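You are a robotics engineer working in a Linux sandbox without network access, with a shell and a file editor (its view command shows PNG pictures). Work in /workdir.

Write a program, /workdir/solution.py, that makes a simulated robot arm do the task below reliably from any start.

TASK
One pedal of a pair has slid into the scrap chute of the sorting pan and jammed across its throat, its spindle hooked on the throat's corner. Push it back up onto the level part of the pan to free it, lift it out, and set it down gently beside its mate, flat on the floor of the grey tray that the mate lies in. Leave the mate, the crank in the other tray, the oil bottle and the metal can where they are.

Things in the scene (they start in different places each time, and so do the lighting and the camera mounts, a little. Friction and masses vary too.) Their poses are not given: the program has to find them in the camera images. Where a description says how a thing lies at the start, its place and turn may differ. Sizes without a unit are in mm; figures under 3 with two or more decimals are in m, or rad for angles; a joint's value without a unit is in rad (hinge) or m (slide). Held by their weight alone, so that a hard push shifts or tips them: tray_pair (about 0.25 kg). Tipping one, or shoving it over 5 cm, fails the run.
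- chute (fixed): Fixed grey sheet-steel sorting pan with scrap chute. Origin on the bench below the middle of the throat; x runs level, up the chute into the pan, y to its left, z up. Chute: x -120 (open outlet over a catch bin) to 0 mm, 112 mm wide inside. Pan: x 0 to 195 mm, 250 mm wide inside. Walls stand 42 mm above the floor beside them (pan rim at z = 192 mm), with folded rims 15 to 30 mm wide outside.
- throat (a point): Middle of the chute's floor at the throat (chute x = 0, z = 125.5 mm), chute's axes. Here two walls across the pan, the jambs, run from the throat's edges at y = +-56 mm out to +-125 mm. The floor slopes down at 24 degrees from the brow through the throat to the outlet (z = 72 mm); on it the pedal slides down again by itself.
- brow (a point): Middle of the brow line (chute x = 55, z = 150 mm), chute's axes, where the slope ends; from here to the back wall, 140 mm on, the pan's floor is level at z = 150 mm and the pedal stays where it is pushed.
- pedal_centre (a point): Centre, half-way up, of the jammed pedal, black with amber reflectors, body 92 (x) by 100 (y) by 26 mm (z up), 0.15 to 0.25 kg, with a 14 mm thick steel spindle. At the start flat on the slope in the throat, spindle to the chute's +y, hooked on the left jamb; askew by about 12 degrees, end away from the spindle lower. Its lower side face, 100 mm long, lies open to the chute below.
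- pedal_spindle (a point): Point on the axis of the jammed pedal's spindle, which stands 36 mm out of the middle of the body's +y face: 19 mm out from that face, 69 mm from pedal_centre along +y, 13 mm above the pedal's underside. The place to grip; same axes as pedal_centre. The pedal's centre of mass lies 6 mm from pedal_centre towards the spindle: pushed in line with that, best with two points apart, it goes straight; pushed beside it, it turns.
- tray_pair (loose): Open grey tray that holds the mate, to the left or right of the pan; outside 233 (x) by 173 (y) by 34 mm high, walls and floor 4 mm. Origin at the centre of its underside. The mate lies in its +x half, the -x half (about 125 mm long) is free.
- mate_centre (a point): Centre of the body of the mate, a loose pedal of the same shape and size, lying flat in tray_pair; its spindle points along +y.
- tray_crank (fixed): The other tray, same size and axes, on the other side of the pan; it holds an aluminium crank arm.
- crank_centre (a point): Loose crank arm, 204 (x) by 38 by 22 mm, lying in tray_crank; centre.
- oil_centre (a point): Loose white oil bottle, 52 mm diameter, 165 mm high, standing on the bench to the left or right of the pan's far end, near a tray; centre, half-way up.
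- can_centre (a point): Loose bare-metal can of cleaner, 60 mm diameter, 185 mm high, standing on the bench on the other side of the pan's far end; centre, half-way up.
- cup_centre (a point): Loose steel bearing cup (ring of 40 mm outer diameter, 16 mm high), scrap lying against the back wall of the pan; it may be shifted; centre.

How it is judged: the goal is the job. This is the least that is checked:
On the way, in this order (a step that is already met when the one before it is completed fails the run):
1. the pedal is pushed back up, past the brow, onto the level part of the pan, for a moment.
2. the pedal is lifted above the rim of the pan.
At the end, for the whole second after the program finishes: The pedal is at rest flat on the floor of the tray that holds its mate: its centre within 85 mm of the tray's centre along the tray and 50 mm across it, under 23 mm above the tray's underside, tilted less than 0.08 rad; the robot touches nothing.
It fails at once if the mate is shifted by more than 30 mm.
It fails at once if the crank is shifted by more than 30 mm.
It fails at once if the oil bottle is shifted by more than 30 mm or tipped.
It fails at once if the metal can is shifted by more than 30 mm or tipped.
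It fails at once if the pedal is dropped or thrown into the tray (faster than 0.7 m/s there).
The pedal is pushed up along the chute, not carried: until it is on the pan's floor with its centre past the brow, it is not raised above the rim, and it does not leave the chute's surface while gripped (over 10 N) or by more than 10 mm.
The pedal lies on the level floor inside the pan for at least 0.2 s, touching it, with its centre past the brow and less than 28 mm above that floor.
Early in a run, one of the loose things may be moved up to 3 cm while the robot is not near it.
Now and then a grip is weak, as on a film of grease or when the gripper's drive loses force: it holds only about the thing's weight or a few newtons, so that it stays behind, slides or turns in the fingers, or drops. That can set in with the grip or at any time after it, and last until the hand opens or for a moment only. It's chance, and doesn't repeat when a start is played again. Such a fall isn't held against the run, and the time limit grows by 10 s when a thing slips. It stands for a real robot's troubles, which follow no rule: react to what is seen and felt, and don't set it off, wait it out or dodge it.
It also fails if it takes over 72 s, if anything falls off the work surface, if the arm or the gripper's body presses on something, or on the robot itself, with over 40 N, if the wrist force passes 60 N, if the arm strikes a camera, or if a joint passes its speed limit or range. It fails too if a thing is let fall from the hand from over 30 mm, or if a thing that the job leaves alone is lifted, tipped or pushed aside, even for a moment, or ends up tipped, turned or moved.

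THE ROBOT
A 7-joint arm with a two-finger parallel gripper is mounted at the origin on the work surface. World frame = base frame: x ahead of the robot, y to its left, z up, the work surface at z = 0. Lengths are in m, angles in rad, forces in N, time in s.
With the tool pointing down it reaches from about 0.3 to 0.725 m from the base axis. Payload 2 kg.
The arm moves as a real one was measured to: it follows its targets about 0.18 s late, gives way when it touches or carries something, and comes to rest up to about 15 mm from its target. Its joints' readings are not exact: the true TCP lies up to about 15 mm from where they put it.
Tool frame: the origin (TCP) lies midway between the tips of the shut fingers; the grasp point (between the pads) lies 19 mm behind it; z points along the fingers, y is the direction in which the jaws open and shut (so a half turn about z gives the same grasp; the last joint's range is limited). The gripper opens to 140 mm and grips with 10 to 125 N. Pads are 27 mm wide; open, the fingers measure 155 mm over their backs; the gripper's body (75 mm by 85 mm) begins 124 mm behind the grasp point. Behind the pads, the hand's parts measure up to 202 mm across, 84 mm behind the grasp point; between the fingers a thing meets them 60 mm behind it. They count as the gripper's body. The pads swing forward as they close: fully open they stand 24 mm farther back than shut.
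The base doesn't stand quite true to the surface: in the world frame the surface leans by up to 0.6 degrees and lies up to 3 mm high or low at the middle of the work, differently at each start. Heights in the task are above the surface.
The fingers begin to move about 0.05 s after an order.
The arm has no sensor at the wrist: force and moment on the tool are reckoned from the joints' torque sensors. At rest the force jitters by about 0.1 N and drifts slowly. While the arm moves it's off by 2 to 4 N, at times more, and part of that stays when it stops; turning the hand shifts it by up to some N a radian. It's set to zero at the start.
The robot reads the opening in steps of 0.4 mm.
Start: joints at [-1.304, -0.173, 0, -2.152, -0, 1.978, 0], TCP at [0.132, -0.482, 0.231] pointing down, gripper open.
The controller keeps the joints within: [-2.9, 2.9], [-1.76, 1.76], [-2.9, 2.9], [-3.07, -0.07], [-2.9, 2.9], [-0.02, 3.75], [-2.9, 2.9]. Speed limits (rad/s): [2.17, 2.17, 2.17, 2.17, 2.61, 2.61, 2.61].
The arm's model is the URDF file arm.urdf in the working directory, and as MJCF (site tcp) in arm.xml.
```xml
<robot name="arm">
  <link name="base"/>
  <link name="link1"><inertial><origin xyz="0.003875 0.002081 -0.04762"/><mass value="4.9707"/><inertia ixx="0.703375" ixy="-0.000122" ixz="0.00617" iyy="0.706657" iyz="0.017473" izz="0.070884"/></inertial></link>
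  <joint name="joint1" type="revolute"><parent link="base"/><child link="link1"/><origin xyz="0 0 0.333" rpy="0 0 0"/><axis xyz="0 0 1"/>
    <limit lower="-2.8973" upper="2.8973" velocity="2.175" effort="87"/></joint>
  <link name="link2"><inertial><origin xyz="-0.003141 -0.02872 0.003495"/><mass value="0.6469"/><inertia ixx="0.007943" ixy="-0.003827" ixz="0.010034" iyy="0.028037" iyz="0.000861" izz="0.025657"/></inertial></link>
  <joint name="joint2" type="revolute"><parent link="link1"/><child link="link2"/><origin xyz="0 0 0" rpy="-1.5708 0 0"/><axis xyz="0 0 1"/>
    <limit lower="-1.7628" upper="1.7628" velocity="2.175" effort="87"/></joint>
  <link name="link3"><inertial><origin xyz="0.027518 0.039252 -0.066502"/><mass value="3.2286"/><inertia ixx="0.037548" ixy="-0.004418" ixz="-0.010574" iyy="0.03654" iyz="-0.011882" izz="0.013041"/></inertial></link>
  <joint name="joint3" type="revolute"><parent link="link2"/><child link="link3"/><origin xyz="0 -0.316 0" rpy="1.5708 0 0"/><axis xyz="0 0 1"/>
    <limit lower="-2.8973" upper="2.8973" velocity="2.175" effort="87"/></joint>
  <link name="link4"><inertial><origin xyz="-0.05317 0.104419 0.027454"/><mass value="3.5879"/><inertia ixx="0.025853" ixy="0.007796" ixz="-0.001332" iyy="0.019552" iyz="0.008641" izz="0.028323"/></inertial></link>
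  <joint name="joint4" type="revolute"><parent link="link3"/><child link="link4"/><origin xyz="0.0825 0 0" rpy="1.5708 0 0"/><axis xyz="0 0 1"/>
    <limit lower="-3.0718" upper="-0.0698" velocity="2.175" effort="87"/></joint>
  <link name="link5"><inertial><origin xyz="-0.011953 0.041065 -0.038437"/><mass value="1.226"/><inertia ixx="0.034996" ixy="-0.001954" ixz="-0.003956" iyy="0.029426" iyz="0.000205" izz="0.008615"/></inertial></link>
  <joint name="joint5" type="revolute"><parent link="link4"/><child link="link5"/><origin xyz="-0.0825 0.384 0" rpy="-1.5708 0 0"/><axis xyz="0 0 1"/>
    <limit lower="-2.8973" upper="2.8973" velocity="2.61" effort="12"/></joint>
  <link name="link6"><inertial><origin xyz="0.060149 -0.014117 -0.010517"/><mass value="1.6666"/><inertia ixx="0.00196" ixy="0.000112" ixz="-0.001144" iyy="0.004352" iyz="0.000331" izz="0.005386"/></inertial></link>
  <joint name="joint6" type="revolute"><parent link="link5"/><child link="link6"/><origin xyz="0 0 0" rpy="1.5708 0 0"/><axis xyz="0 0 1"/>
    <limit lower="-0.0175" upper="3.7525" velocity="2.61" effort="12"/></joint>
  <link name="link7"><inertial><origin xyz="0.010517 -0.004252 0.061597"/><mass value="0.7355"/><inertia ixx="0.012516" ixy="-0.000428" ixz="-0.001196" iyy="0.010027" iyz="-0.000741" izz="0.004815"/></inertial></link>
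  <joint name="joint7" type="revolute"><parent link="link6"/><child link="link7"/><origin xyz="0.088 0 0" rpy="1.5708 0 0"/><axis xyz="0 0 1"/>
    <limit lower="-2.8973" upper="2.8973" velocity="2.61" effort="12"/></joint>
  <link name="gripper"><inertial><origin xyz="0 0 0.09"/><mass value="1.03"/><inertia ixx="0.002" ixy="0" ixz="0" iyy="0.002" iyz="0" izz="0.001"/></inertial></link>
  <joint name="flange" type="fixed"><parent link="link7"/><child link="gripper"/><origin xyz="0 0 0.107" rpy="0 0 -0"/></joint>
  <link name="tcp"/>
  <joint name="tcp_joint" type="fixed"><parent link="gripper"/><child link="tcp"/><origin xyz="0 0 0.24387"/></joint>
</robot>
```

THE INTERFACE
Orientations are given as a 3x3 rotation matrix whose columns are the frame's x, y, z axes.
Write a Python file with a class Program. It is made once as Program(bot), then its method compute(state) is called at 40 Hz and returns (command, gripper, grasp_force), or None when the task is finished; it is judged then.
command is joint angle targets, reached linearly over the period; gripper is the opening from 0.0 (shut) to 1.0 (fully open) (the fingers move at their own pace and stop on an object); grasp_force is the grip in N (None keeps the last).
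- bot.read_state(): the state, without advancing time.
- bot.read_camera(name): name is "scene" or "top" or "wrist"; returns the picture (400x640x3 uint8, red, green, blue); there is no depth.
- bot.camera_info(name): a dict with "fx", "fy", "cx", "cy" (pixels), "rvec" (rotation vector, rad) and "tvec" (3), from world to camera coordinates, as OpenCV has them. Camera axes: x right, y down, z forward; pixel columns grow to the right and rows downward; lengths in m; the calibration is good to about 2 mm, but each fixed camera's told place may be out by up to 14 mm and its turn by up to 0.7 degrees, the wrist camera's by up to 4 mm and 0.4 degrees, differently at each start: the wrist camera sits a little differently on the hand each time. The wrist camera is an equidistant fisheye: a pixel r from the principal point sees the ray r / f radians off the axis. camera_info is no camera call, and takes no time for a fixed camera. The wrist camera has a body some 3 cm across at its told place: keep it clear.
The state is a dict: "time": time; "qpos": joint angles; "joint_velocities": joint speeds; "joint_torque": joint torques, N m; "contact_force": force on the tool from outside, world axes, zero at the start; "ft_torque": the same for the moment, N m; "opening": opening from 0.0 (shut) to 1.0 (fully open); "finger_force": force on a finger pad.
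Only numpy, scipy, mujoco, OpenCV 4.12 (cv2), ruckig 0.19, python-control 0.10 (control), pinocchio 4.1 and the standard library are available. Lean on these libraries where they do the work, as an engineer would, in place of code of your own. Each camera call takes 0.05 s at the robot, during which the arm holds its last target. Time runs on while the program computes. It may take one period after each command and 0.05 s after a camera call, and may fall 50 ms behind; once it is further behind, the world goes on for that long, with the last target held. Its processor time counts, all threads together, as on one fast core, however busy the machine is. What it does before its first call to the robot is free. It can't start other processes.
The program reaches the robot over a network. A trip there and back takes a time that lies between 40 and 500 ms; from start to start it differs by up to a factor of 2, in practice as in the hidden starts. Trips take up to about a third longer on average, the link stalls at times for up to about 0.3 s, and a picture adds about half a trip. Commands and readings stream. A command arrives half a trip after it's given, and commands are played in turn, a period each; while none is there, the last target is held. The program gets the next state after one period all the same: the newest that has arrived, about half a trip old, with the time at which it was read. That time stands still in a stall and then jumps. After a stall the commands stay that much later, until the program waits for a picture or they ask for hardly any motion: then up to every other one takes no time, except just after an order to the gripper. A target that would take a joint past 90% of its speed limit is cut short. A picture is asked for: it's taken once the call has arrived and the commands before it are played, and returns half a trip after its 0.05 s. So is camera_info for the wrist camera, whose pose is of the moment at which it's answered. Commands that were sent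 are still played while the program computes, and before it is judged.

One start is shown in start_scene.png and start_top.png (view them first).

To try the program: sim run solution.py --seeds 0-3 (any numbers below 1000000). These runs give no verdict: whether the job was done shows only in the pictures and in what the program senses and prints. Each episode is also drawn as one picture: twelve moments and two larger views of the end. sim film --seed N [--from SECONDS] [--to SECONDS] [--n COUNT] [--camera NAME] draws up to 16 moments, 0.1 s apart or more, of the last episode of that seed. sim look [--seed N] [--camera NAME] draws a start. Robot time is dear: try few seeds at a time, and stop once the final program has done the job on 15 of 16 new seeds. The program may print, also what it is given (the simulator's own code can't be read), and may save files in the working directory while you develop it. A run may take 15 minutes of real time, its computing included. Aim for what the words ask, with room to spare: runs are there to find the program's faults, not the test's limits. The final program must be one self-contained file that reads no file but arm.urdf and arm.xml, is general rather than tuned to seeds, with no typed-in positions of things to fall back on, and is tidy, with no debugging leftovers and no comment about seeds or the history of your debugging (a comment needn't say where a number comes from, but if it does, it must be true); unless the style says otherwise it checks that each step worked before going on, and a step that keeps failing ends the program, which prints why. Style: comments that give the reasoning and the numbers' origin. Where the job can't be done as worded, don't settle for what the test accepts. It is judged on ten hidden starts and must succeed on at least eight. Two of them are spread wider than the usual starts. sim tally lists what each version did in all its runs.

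View /workdir/start_scene.png

View /workdir/start_top.png

```bash
cd /workdir; ls -la; cat arm.xml; sim --help; nproc; python -V
```

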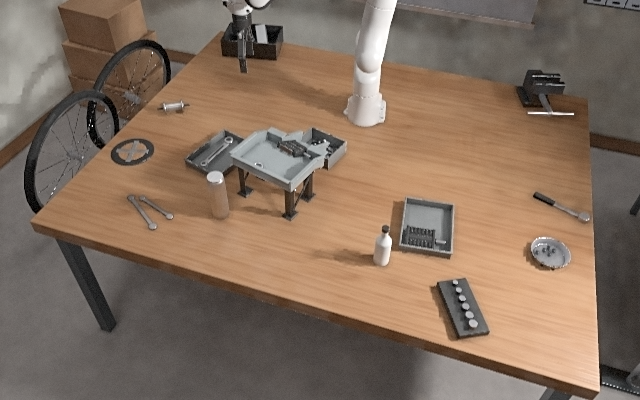

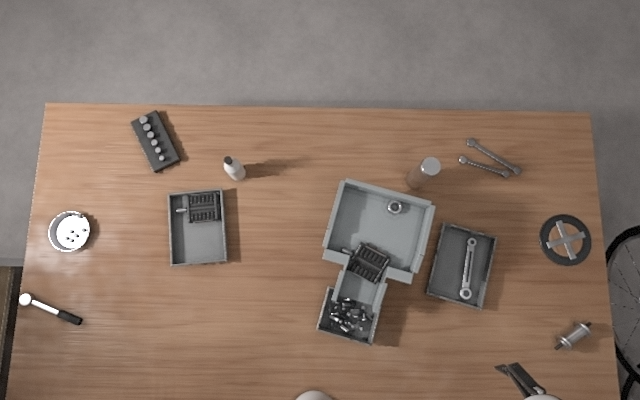

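```text
total 688
drwxr-xr-x  3 agent agent   4096 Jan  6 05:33 .
drwxr-xr-x 23 root  root    4096 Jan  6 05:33 ..
-rw-r--r--  1 agent agent   3564 Jan  1  1970 arm.urdf
-rw-r--r--  1 agent agent   2538 Jan  1  1970 arm.xml
drwxr-xr-x  2 agent agent   4096 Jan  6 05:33 pics
-rw-r--r--  1 agent agent 366326 Jan  1  1970 start_scene.png
-rw-r--r--  1 agent agent 311528 Jan  1  1970 start_top.png
<mujoco model="arm">
  <compiler angle="radian" eulerseq="XYZ"/>
  <worldbody>
    <body name="link1" pos="0 0 0.333" euler="0 0 0">
      <joint name="joint1" axis="0 0 1" range="-2.8973 2.8973" armature="0.0803"/>
      <inertial pos="0.003875 0.002081 -0.04762" mass="4.9707" fullinertia="0.703375 0.706657 0.070884 -0.000122 0.00617 0.017473"/>
      <body name="link2" pos="0 0 0" euler="-1.5708 0 0">
        <joint name="joint2" axis="0 0 1" range="-1.7628 1.7628" armature="0.0133"/>
        <inertial pos="-0.003141 -0.02872 0.003495" mass="0.6469" fullinertia="0.007943 0.028037 0.025657 -0.003827 0.010034 0.000861"/>
        <body name="link3" pos="0 -0.316 0" euler="1.5708 0 0">
          <joint name="joint3" axis="0 0 1" range="-2.8973 2.8973" armature="0.0404"/>
          <inertial pos="0.027518 0.039252 -0.066502" mass="3.2286" fullinertia="0.037548 0.03654 0.013041 -0.004418 -0.010574 -0.011882"/>
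          <body name="link4" pos="0.0825 0 0" euler="1.5708 0 0">
            <joint name="joint4" axis="0 0 1" range="-3.0718 -0.0698" armature="0.0903"/>
            <inertial pos="-0.05317 0.104419 0.027454" mass="3.5879" fullinertia="0.025853 0.019552 0.028323 0.007796 -0.001332 0.008641"/>
            <body name="link5" pos="-0.0825 0.384 0" euler="-1.5708 0 0">
              <joint name="joint5" axis="0 0 1" range="-2.8973 2.8973" armature="0.109"/>
              <inertial pos="-0.011953 0.041065 -0.038437" mass="1.226" fullinertia="0.034996 0.029426 0.008615 -0.001954 -0.003956 0.000205"/>
              <body name="link6" pos="0 0 0" euler="1.5708 0 0">
                <joint name="joint6" axis="0 0 1" range="-0.0175 3.7525" armature="0.0854"/>
                <inertial pos="0.060149 -0.014117 -0.010517" mass="1.6666" fullinertia="0.00196 0.004352 0.005386 0.000112 -0.001144 0.000331"/>
                <body name="link7" pos="0.088 0 0" euler="1.5708 0 0">
                  <joint name="joint7" axis="0 0 1" range="-2.8973 2.8973" armature="0.0305"/>
                  <inertial pos="0.010517 -0.004252 0.061597" mass="0.7355" fullinertia="0.012516 0.010027 0.004815 -0.000428 -0.001196 -0.000741"/>
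                  <body name="gripper" pos="0 0 0.107" euler="0 0 -0">
                    <inertial pos="0 0 0.090" mass="1.03" diaginertia="0.002 0.002 0.001"/>
                    <site name="tcp" pos="0 0 0.24387"/>
                  </body>
                </body>
              </body>
            </body>
          </body>
        </body>
      </body>
    </body>
  </worldbody>
</mujoco>usage: sim [-h] {run,look,film,tally} ...

positional arguments:
  {run,look,film,tally}

options:
  -h, --help            show this help message and exit
4
Python 3.13.15
```

```bash
cd /workdir; for c in run look film tally; do sim $c --help; done; ls pics; for s in 1 2 3 4 5 6; do sim look --seed $s --camera top; done; sim look --seed 1 --camera wrist; sim look --seed 1;  ls pics
```

```text
usage: sim run [-h] [--seeds SEEDS] [--film] program

positional arguments:
  program

options:
  -h, --help     show this help message and exit
  --seeds SEEDS
  --film
usage: sim look [-h] [--seed SEED] [--camera CAMERA]

options:
  -h, --help       show this help message and exit
  --seed SEED
  --camera CAMERA
usage: sim film [-h] [--seed SEED] [--from START] [--to STOP] [--n N]
                [--camera CAMERA]

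options:
  -h, --help       show this help message and exit
  --seed SEED
  --from START
  --to STOP
  --n N
  --camera CAMERA
usage: sim tally [-h] [program]

positional arguments:
  program

options:
  -h, --help  show this help message and exit
picture: /workdir/pics/look_1.png
picture: /workdir/pics/look_2.png
picture: /workdir/pics/look_3.png
picture: /workdir/pics/look_4.png
picture: /workdir/pics/look_5.png
picture: /workdir/pics/look_6.png
picture: /workdir/pics/look_7.png
picture: /workdir/pics/look_8.png
look_1.png
look_2.png
look_3.png
look_4.png
look_5.png
look_6.png
look_7.png
look_8.png
```

```bash
cd /workdir; python -c "
import cv2,numpy as np
I=[cv2.imread(f'pics/look_{i}.png') for i in range(1,9)]
print([i.shape for i in I])
cv2.imwrite('m.png',np.vstack([np.hstack(I[i:i+2]) for i in range(0,8,2)]))
a=cv2.imread('start_top.png')[150:370,290:520]
b=cv2.imread('start_scene.png')[90:240,180:380]
cv2.imwrite('z.png',cv2.resize(a,None,fx=4,fy=4,interpolation=cv2.INTER_CUBIC))
cv2.imwrite('z2.png',cv2.resize(b,None,fx=5,fy=5,interpolation=cv2.INTER_CUBIC))
"
```

View /workdir/m.png

View /workdir/z.png

View /workdir/z2.png

```text
[(400, 640, 3), (400, 640, 3), (400, 640, 3), (400, 640, 3), (400, 640, 3), (400, 640, 3), (400, 640, 3), (400, 640, 3)]
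```

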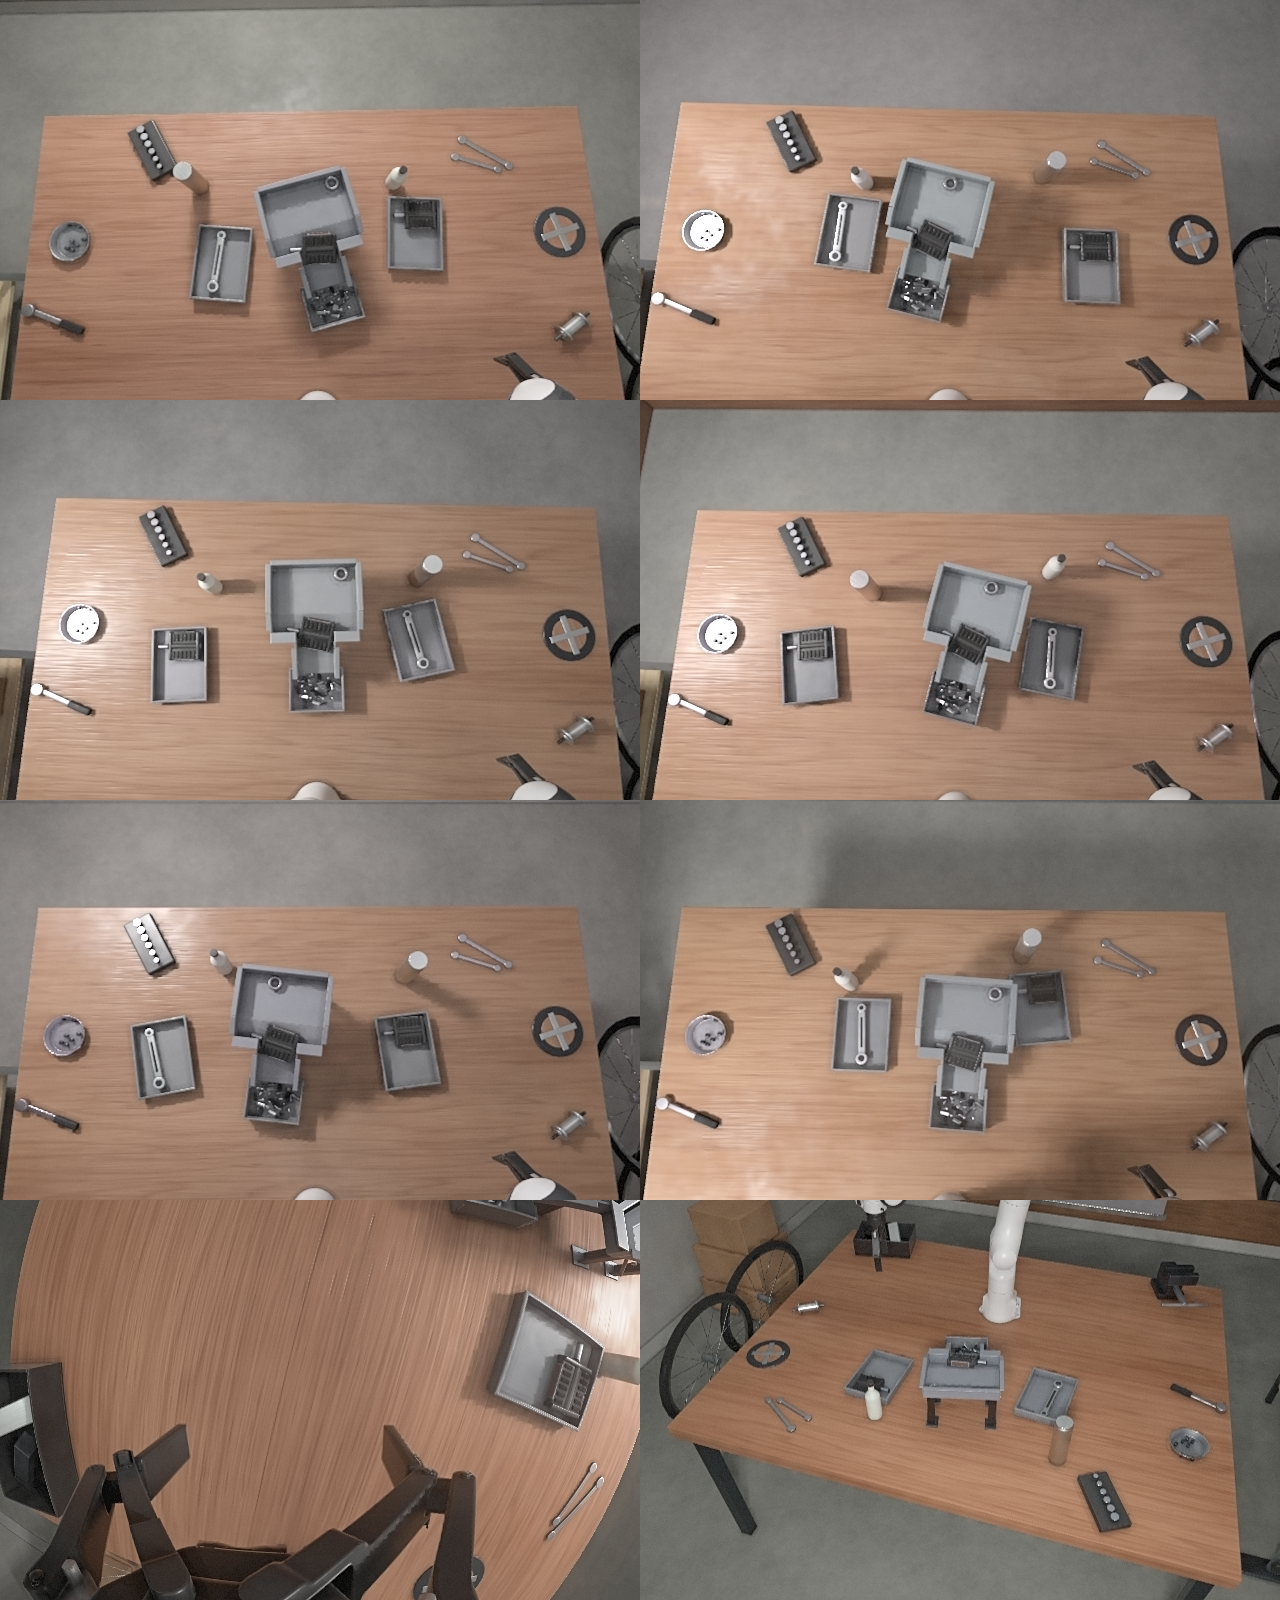

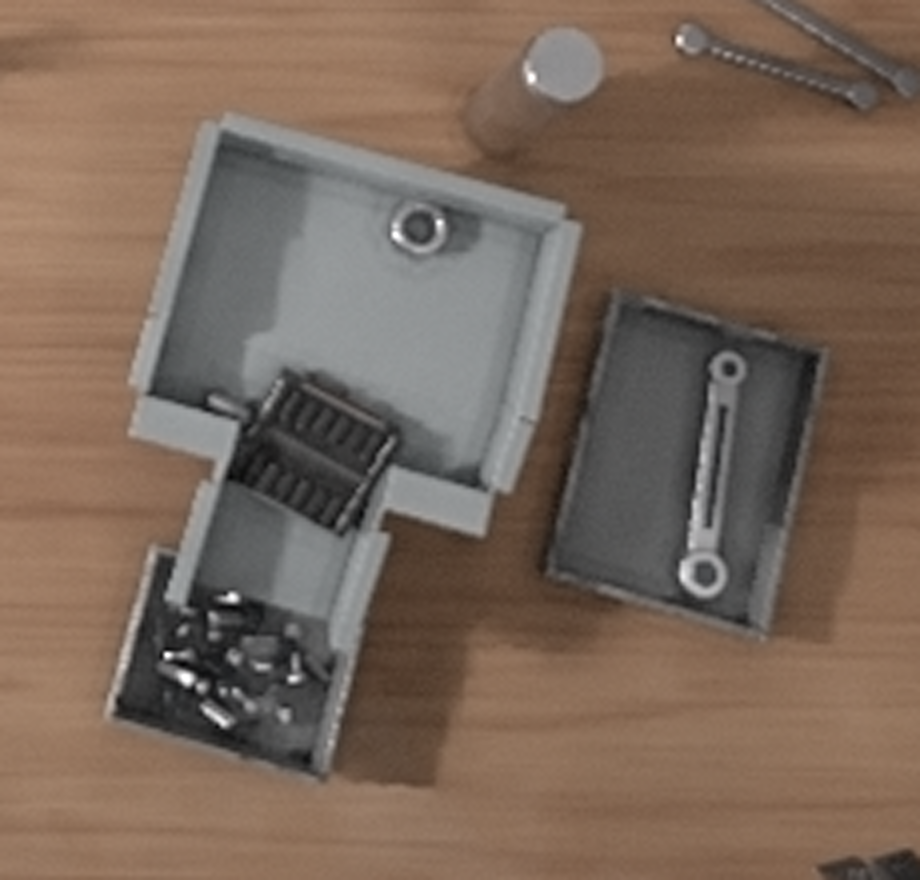

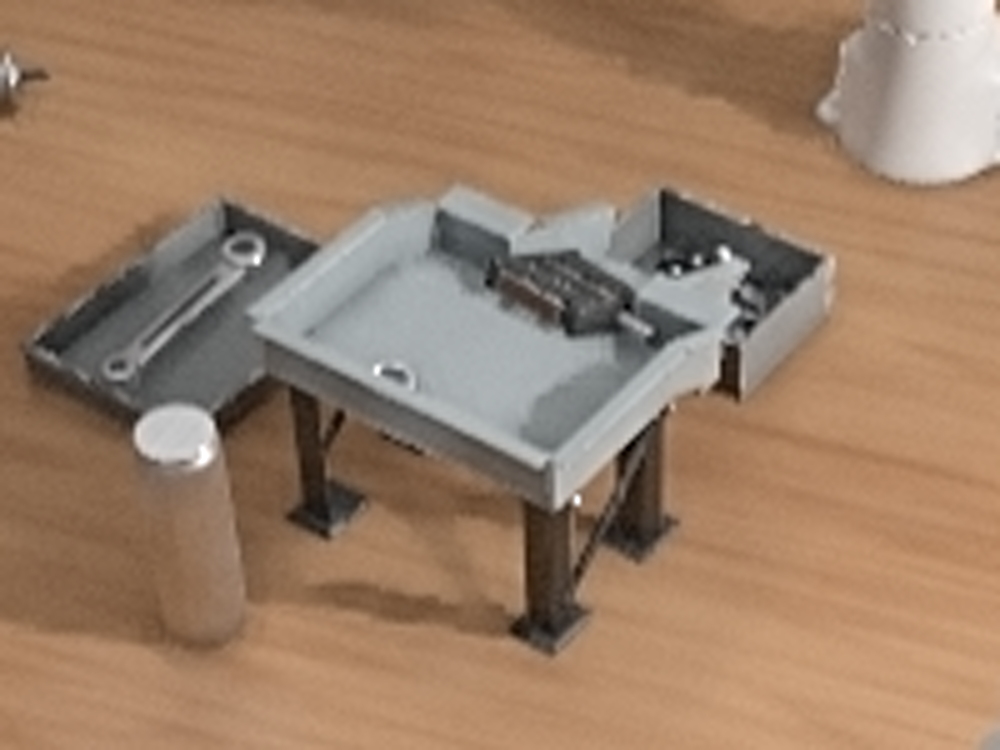

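```bash
mkdir -p /workdir/dev /workdir/log; cd /workdir; cat > dev/probe.py <<'E'
import numpy as np, mujoco, cv2, pickle, time
from scipy.spatial.transform import Rotation as Rot
class Program:
    def __init__(s,bot):
        s.bot=bot; s.m=mujoco.MjModel.from_xml_path('arm.xml'); s.d=mujoco.MjData(s.m)
        s.g=s.run(); s.log=[]; s.pics=[]; s.op=1.0
    def fk(s,q):
        s.d.qpos[:]=q; mujoco.mj_kinematics(s.m,s.d); mujoco.mj_comPos(s.m,s.d)
        return s.d.site_xpos[0].copy(), s.d.site_xmat[0].reshape(3,3).copy()
    def ik(s,p,R,q):
        q=q.copy()
        for i in range(50):
            a,B=s.fk(q); e=np.r_[p-a,Rot.from_matrix(R@B.T).as_rotvec()]
            J=np.zeros((6,7)); mujoco.mj_jacSite(s.m,s.d,J[:3],J[3:],0); J[:,2]=0
            dq=J.T@np.linalg.solve(J@J.T+1e-5*np.eye(6),e); q+=dq*min(1,.3/max(abs(dq).max(),1e-9))
        return q
    def move(s,p,yaw,T,hold=1.0):
        R=Rot.from_euler('z',yaw).as_matrix()@np.diag([1,-1,-1.]); q1=s.ik(np.array(p),R,s.q); q0=s.q.copy(); n=int(T*40)
        for i in range(1,n+1):
            u=i/n; s.q=q0+(q1-q0)*(10*u**3-15*u**4+6*u**5); yield
        for i in range(int(hold*40)): yield
    def snap(s,n):
        t=s.st['time']; im=s.bot.read_camera(n); t1=s.bot.read_state()['time']; ci=s.bot.camera_info(n); st=s.bot.read_state()
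        s.pics.append((n,im,ci,st,s.q.copy()))
        p,R=s.fk(st['qpos']); Rc=cv2.Rodrigues(np.array(ci['rvec'],float))[0]; c=-Rc.T@np.ravel(ci['tvec'])
        print(n,t,t1,st['time'],'cam',c.round(4))
        if n=='wrist': print('  in tool',(R.T@(c-p)).round(4),Rot.from_matrix(R.T@Rc.T).as_rotvec().round(4),'err',(p-s.fk(s.q)[0]).round(4),(st['qpos']-s.q).round(4),st['contact_force'].round(1))
    def run(s):
        s.q=np.array(s.st['qpos']); print(s.st)
        for n in ('top','scene','wrist'): s.snap(n); print(s.pics[-1][2])
        yield from s.move([.13,-.48,.36],-1.3,1,0)
        for p,yaw,op,T in [([.45,-.1,.36],0,1,2),([.45,-.1,.27],0,.35,1),([.52,-.1,.25],-.3,0,1),([.40,-.1,.25],-.3,.35,1),([.55,-.12,.27],1.3,.8,2),([.55,-.12,.27],-1.8,.66,3),([.5,.3,.27],-1.57,.66,2),([.5,.3,.15],1.57,.66,3),([.47,.3,.12],0,.66,2)]:
            s.op=op
            yield from s.move(p,yaw,T); s.snap('wrist')
        s.snap('top'); s.snap('scene')
        for d in range(1,6):
            yield from s.move([.47+.002*d,.3,.12],0,.3,.6)
        pickle.dump((s.log,s.pics),open('log/probe.pkl','wb'))
    def compute(s,st):
        s.st=st
        try: next(s.g)
        except StopIteration: return None
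        s.log.append((st,s.q.copy(),s.op))
        return s.q,s.op,40
E
time sim run dev/probe.py --seeds 0
```

```text
seed 0: ran (36.86 s)
  peaks (forces smoothed over 0.04 s; joint_speed as a share of its limit): {'wrist_N': 1.62, 'joint_speed': 0.71}
  printed:
    {'time': 0.0, 'qpos': array([-1.30400651e+00, -1.74566278e-01,  4.83996681e-05, -2.15098328e+00,
           -8.56776882e-09,  1.97819637e+00,  1.30288300e-05]), 'joint_velocities': array([-0.00169936,  0.00119635, -0.00155621,  0.00068036,  0.00056216,
            0.0025299 ,  0.0004203 ]), 'joint_torque': array([ -0.04645214, -25.23262283,  -0.23414495,  23.66762424,
             0.64925691,   2.5005727 ,   0.14494899]), 'contact_force': array([0., 0., 0.]), 'ft_torque': array([-0.00306916, -0.00198525, -0.00461651]), 'finger_force': 0.0, 'opening': 1.0000714285714285}
    top 0.0 0.1417 0.1417 cam [ 0.4322 -0.0107  1.2441]
    {'fx': 379.2914364177574, 'fy': 379.2914364177574, 'cx': 313.88514312592423, 'cy': 206.80267641632236, 'rvec': array([ 2.11368697, -2.1421526 ,  0.18409367]), 'tvec': array([3.60284526e-04, 6.43224568e-01, 1.14936379e+00])}
    scene 0.0 0.3667 0.3667 cam [1.8743 0.4093 1.4441]
    {'fx': 530.2781344031531, 'fy': 530.2781344031531, 'cx': 321.47190619281827, 'cy': 189.14153473471612, 'rvec': array([ 1.48061835,  2.06247265, -0.83987144]), 'tvec': array([ 0.17055911, -0.32277309,  2.37337013])}
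    wrist 0.0 0.5417 0.6333 cam [ 0.1346 -0.4009  0.456 ]
      in tool [-0.0778 -0.0242 -0.224 ] [-0.1855  0.1852 -1.5626] err [-0. -0.  0.] [ 0. -0. -0. -0. -0.  0. -0.] [-0.  -0.1 -0.2]
    {'fx': 309.70691628693146, 'fy': 309.70691628693146, 'cx': 320.09821862578707, 'cy': 198.01248095351966, 'rvec': array([-2.87965364, -0.38614785, -0.04600068]), 'tvec': array([-0.02421132, -0.51774513,  0.34362125])}
    wrist 4.625 4.8333 4.925 cam [ 0.3816 -0.0737  0.5855]
      in tool [-0.0778 -0.0242 -0.224 ] [-0.1855  0.1853 -1.5626] err [ 0.0089 -0.001   0.0017] [-0.0144  0.0255  0.0168  0.0286 -0.     -0.0009  0.028 ] [-9.6 -3.7 -1.1]
    wrist 6.925 7.1083 7.2 cam [ 0.3803 -0.0737  0.4965]
      in tool [-0.0778 -0.0241 -0.224 ] [-0.1855  0.1853 -1.5626] err [ 0.0042 -0.0002  0.0015] [-0.014   0.0269  0.0168  0.0327 -0.     -0.0197  0.028 ] [-9.1 -3.3 -0.9]
    wrist 9.1917 9.3833 9.525 cam [ 0.4467 -0.0544  0.4726]
      in tool [-0.0778 -0.0242 -0.224 ] [-0.1855  0.1853 -1.5626] err [-0.0052  0.0002 -0.0013] [-0.017  -0.0163  0.0158 -0.0218  0.      0.0067 -0.0165] [-9.4 -2.4 -0.4]
    wrist 11.525 11.7167 11.825 cam [ 0.3407 -0.0493  0.4769]
      in tool [-0.0778 -0.0241 -0.224 ] [-0.1855  0.1853 -1.5626] err [0.0042 0.0036 0.002 ] [ 0.0098  0.0223  0.0014  0.0266 -0.     -0.016   0.0336] [-7.1 -1.9  0.6]
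    wrist 14.825 15.025 15.1167 cam [ 0.4987 -0.1862  0.4923]
      in tool [-0.0778 -0.0242 -0.224 ] [-0.1854  0.1853 -1.5626] err [-0.0027  0.0005 -0.0013] [-0.0022 -0.0214  0.002  -0.0321  0.      0.0232  0.0267] [ -9.2 -13.2  -0.9]
    wrist 19.1083 19.3083 19.3917 cam [ 0.5844 -0.0479  0.4928]
      in tool [-0.0778 -0.0242 -0.224 ] [-0.1855  0.1853 -1.5626] err [-0.0034  0.0006 -0.0014] [-0.0022 -0.0214  0.002  -0.0318  0.      0.0207 -0.0158] [ 3.1 -1.6 -0.8]
    wrist 22.3833 22.6333 22.725 cam [0.5188 0.3739 0.4928]
      in tool [-0.0778 -0.0242 -0.224 ] [-0.1855  0.1853 -1.5626] err [-0.0027 -0.0031 -0.0018] [-0.0146 -0.0214  0.0123 -0.0333  0.      0.0206 -0.0153] [ 1.7  0.9 -1.1]
    wrist 26.7333 26.9167 27.175 cam [0.4746 0.2243 0.3791]
      in tool [-0.0778 -0.0242 -0.224 ] [-0.1854  0.1853 -1.5626] err [-0.0005  0.0011  0.0049] [-0.0106  0.0009  0.0123  0.0157  0.     -0.0209  0.0279] [ -5.8 -15.5   1.7]
    wrist 30.15 30.5 30.5917 cam [0.3994 0.3252 0.3438]
      in tool [-0.0778 -0.0241 -0.224 ] [-0.1855  0.1853 -1.5626] err [ 0.005   0.0009 -0.0009] [-0.0143  0.0249  0.0104  0.0337  0.     -0.0211 -0.0179] [-8.6 -3.9 -0.6]
    top 30.15 30.7583 30.7583 cam [ 0.4322 -0.0107  1.2441]
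    scene 30.15 30.9583 30.9583 cam [1.8743 0.4093 1.4441]
seed 0 drawn, picture: /workdir/pics/film_1_0.png
1 run

real	0m47.452s
user	0m0.044s
sys	0m0.008s
```

```bash
cd /workdir; python -c "
import cv2,numpy as np,pickle
L,P=pickle.load(open('log/probe.pkl','rb'))
I=[p[1][...,::-1] for p in P if p[0]=='wrist'][1:]+[P[-1][1][...,::-1]]
cv2.imwrite('m.png',np.vstack([np.hstack(I[i:i+2]) for i in range(0,10,2)]))
"; python -c "import matplotlib"
```

View /workdir/m.png

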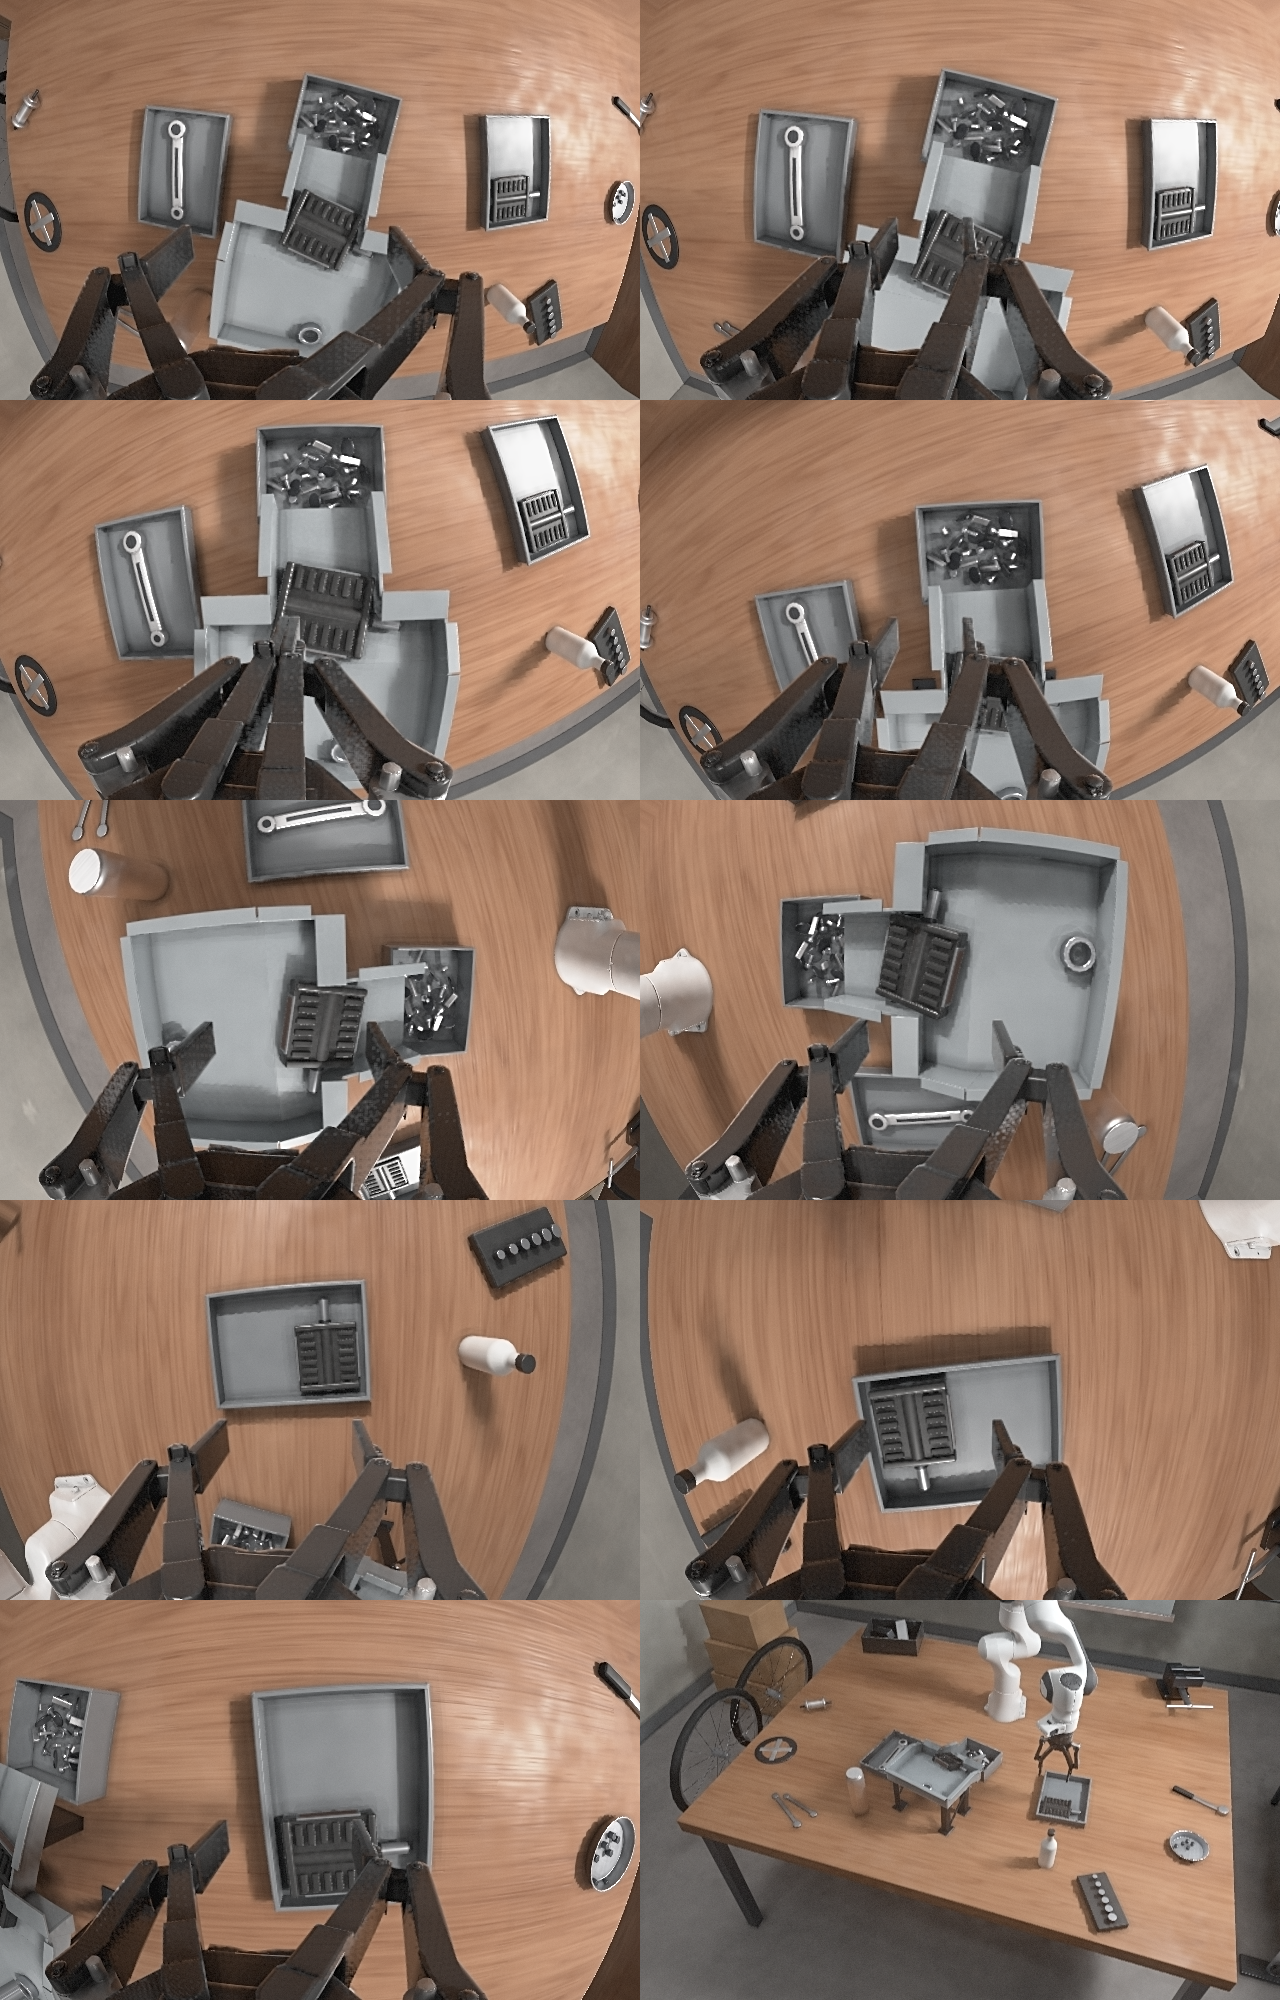

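```bash
cd /workdir; cat > dev/pl.py <<'E'
import numpy as np,pickle,matplotlib; matplotlib.use('Agg'); import matplotlib.pyplot as plt
L,P=pickle.load(open('log/probe.pkl','rb'))
t=np.array([l[0]['time'] for l in L]); q=np.array([l[0]['qpos'] for l in L]); c=np.array([l[1] for l in L]); v=np.array([l[0]['joint_velocities'] for l in L]);F=np.array([l[0]['contact_force'] for l in L])
f,a=plt.subplots(9,1,figsize=(18,20))
for j in range(7):
    a[j].plot(t,c[:,j]-q[:,j]); a[j].plot(t,v[:,j]*.25); a[j].set_ylim(-.12,.12); a[j].grid()
a[7].plot(t,F); a[7].grid(); a[8].plot(t,[l[0]['opening'] for l in L]); a[8].plot(t,[l[2] for l in L])
plt.tight_layout(); plt.savefig('m.png',dpi=90)
print(np.diff(t)[:100].round(3))
print(q[-200::8].round(4), c[-200::8].round(4))
E
python dev/pl.py
```

View /workdir/m.png

```text
[0.65  0.033 0.025 0.008 0.    0.058 0.033 0.017 0.033 0.025 0.025 0.008
 0.042 0.017 0.033 0.008 0.042 0.025 0.017 0.033 0.025 0.017 0.033 0.025
 0.025 0.025 0.025 0.025 0.025 0.017 0.033 0.025 0.025 0.025 0.025 0.025
 0.025 0.025 0.017 0.033 0.025 0.025 0.025 0.025 0.025 0.017 0.033 0.025
 0.025 0.025 0.017 0.033 0.017 0.033 0.025 0.025 0.025 0.025 0.025 0.025
 0.025 0.025 0.025 0.025 0.025 0.025 0.025 0.017 0.033 0.025 0.025 0.025
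 0.025 0.025 0.025 0.025 0.025 0.025 0.025 0.025 0.025 0.025 0.025 0.025
 0.025 0.025 0.008 0.025 0.042 0.025 0.025 0.025 0.025 0.025 0.025 0.025
 0.025 0.025 0.025 0.025]
[[ 0.5537  0.1286  0.0105 -2.087   0.      2.203   0.5425]
 [ 0.5537  0.128   0.0105 -2.0875  0.      2.2031  0.5486]
 [ 0.5537  0.128   0.0105 -2.0876  0.      2.2032  0.5499]
 [ 0.5537  0.128   0.0105 -2.0876 -0.      2.2032  0.5502]
 [ 0.5537  0.1279  0.0105 -2.0876  0.      2.2033  0.5502]
 [ 0.5537  0.128   0.0105 -2.0876 -0.      2.2038  0.5502]
 [ 0.5537  0.1279  0.0105 -2.0876 -0.      2.2039  0.5502]
 [ 0.5537  0.128   0.0105 -2.0876  0.      2.2039  0.5502]
 [ 0.5537  0.128   0.0105 -2.0876 -0.      2.2039  0.5502]
 [ 0.5537  0.1279  0.0105 -2.0876 -0.      2.204   0.5502]
 [ 0.5537  0.1279  0.0099 -2.0876 -0.      2.2045  0.5502]
 [ 0.5537  0.1279  0.0095 -2.0876 -0.      2.2047  0.5502]
 [ 0.5537  0.1279  0.0095 -2.0876  0.      2.2047  0.5502]
 [ 0.5537  0.128   0.0095 -2.0876 -0.      2.2047  0.5502]
 [ 0.5537  0.128   0.0086 -2.0876  0.      2.2052  0.5502]
 [ 0.5537  0.1279  0.0082 -2.0876  0.      2.2054  0.5502]
 [ 0.5537  0.1279  0.0082 -2.0876 -0.      2.2054  0.5502]
 [ 0.5537  0.128   0.0082 -2.0876  0.      2.2054  0.5502]
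 [ 0.5537  0.128   0.0079 -2.0876 -0.      2.2057  0.5502]
 [ 0.5537  0.1279  0.007  -2.0876 -0.      2.206   0.5502]
 [ 0.5537  0.128   0.007  -2.0876 -0.      2.2061  0.5502]
 [ 0.5537  0.128   0.007  -2.0876  0.      2.2061  0.5502]
 [ 0.5537  0.128   0.0069 -2.0876 -0.      2.2062  0.5502]
 [ 0.5537  0.1279  0.0061 -2.0876  0.      2.2067  0.5502]
 [ 0.5537  0.128   0.0057 -2.0876 -0.      2.2068  0.5502]] [[ 0.5681  0.103   0.     -2.1213 -0.      2.2243  0.5681]
 [ 0.5681  0.103   0.     -2.1213 -0.      2.2243  0.5681]
 [ 0.5681  0.103   0.     -2.1213 -0.      2.2243  0.5681]
 [ 0.5674  0.1046  0.     -2.1192 -0.      2.2238  0.5674]
 [ 0.5661  0.1077  0.     -2.1151 -0.      2.2228  0.5662]
 [ 0.5661  0.1077  0.     -2.1151 -0.      2.2228  0.5662]
 [ 0.5661  0.1077  0.     -2.1151 -0.      2.2228  0.5662]
 [ 0.5661  0.1077  0.     -2.1151 -0.      2.2228  0.5662]
 [ 0.5644  0.1119  0.     -2.1095 -0.      2.2214  0.5645]
 [ 0.5642  0.1124  0.     -2.1089 -0.      2.2213  0.5643]
 [ 0.5642  0.1124  0.     -2.1089 -0.      2.2213  0.5643]
 [ 0.5642  0.1124  0.     -2.1089 -0.      2.2213  0.5643]
 [ 0.5636  0.114   0.     -2.1067 -0.      2.2207  0.5636]
 [ 0.5623  0.1171  0.     -2.1026 -0.      2.2197  0.5624]
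 [ 0.5623  0.1171  0.     -2.1026 -0.      2.2197  0.5624]
 [ 0.5623  0.1171  0.     -2.1026 -0.      2.2197  0.5624]
 [ 0.5623  0.1171  0.     -2.1026 -0.      2.2197  0.5624]
 [ 0.5606  0.1213  0.     -2.097  -0.      2.2183  0.5607]
 [ 0.5604  0.1218  0.     -2.0964 -0.      2.2181  0.5605]
 [ 0.5604  0.1218  0.     -2.0964 -0.      2.2181  0.5605]
 [ 0.5604  0.1218  0.     -2.0964 -0.      2.2181  0.5605]
 [ 0.5598  0.1234  0.     -2.0942 -0.      2.2176  0.5598]
 [ 0.5585  0.1265  0.     -2.09   -0.      2.2165  0.5586]
 [ 0.5585  0.1265  0.     -2.09   -0.      2.2165  0.5586]
 [ 0.5585  0.1265  0.     -2.09   -0.      2.2165  0.5586]]
```

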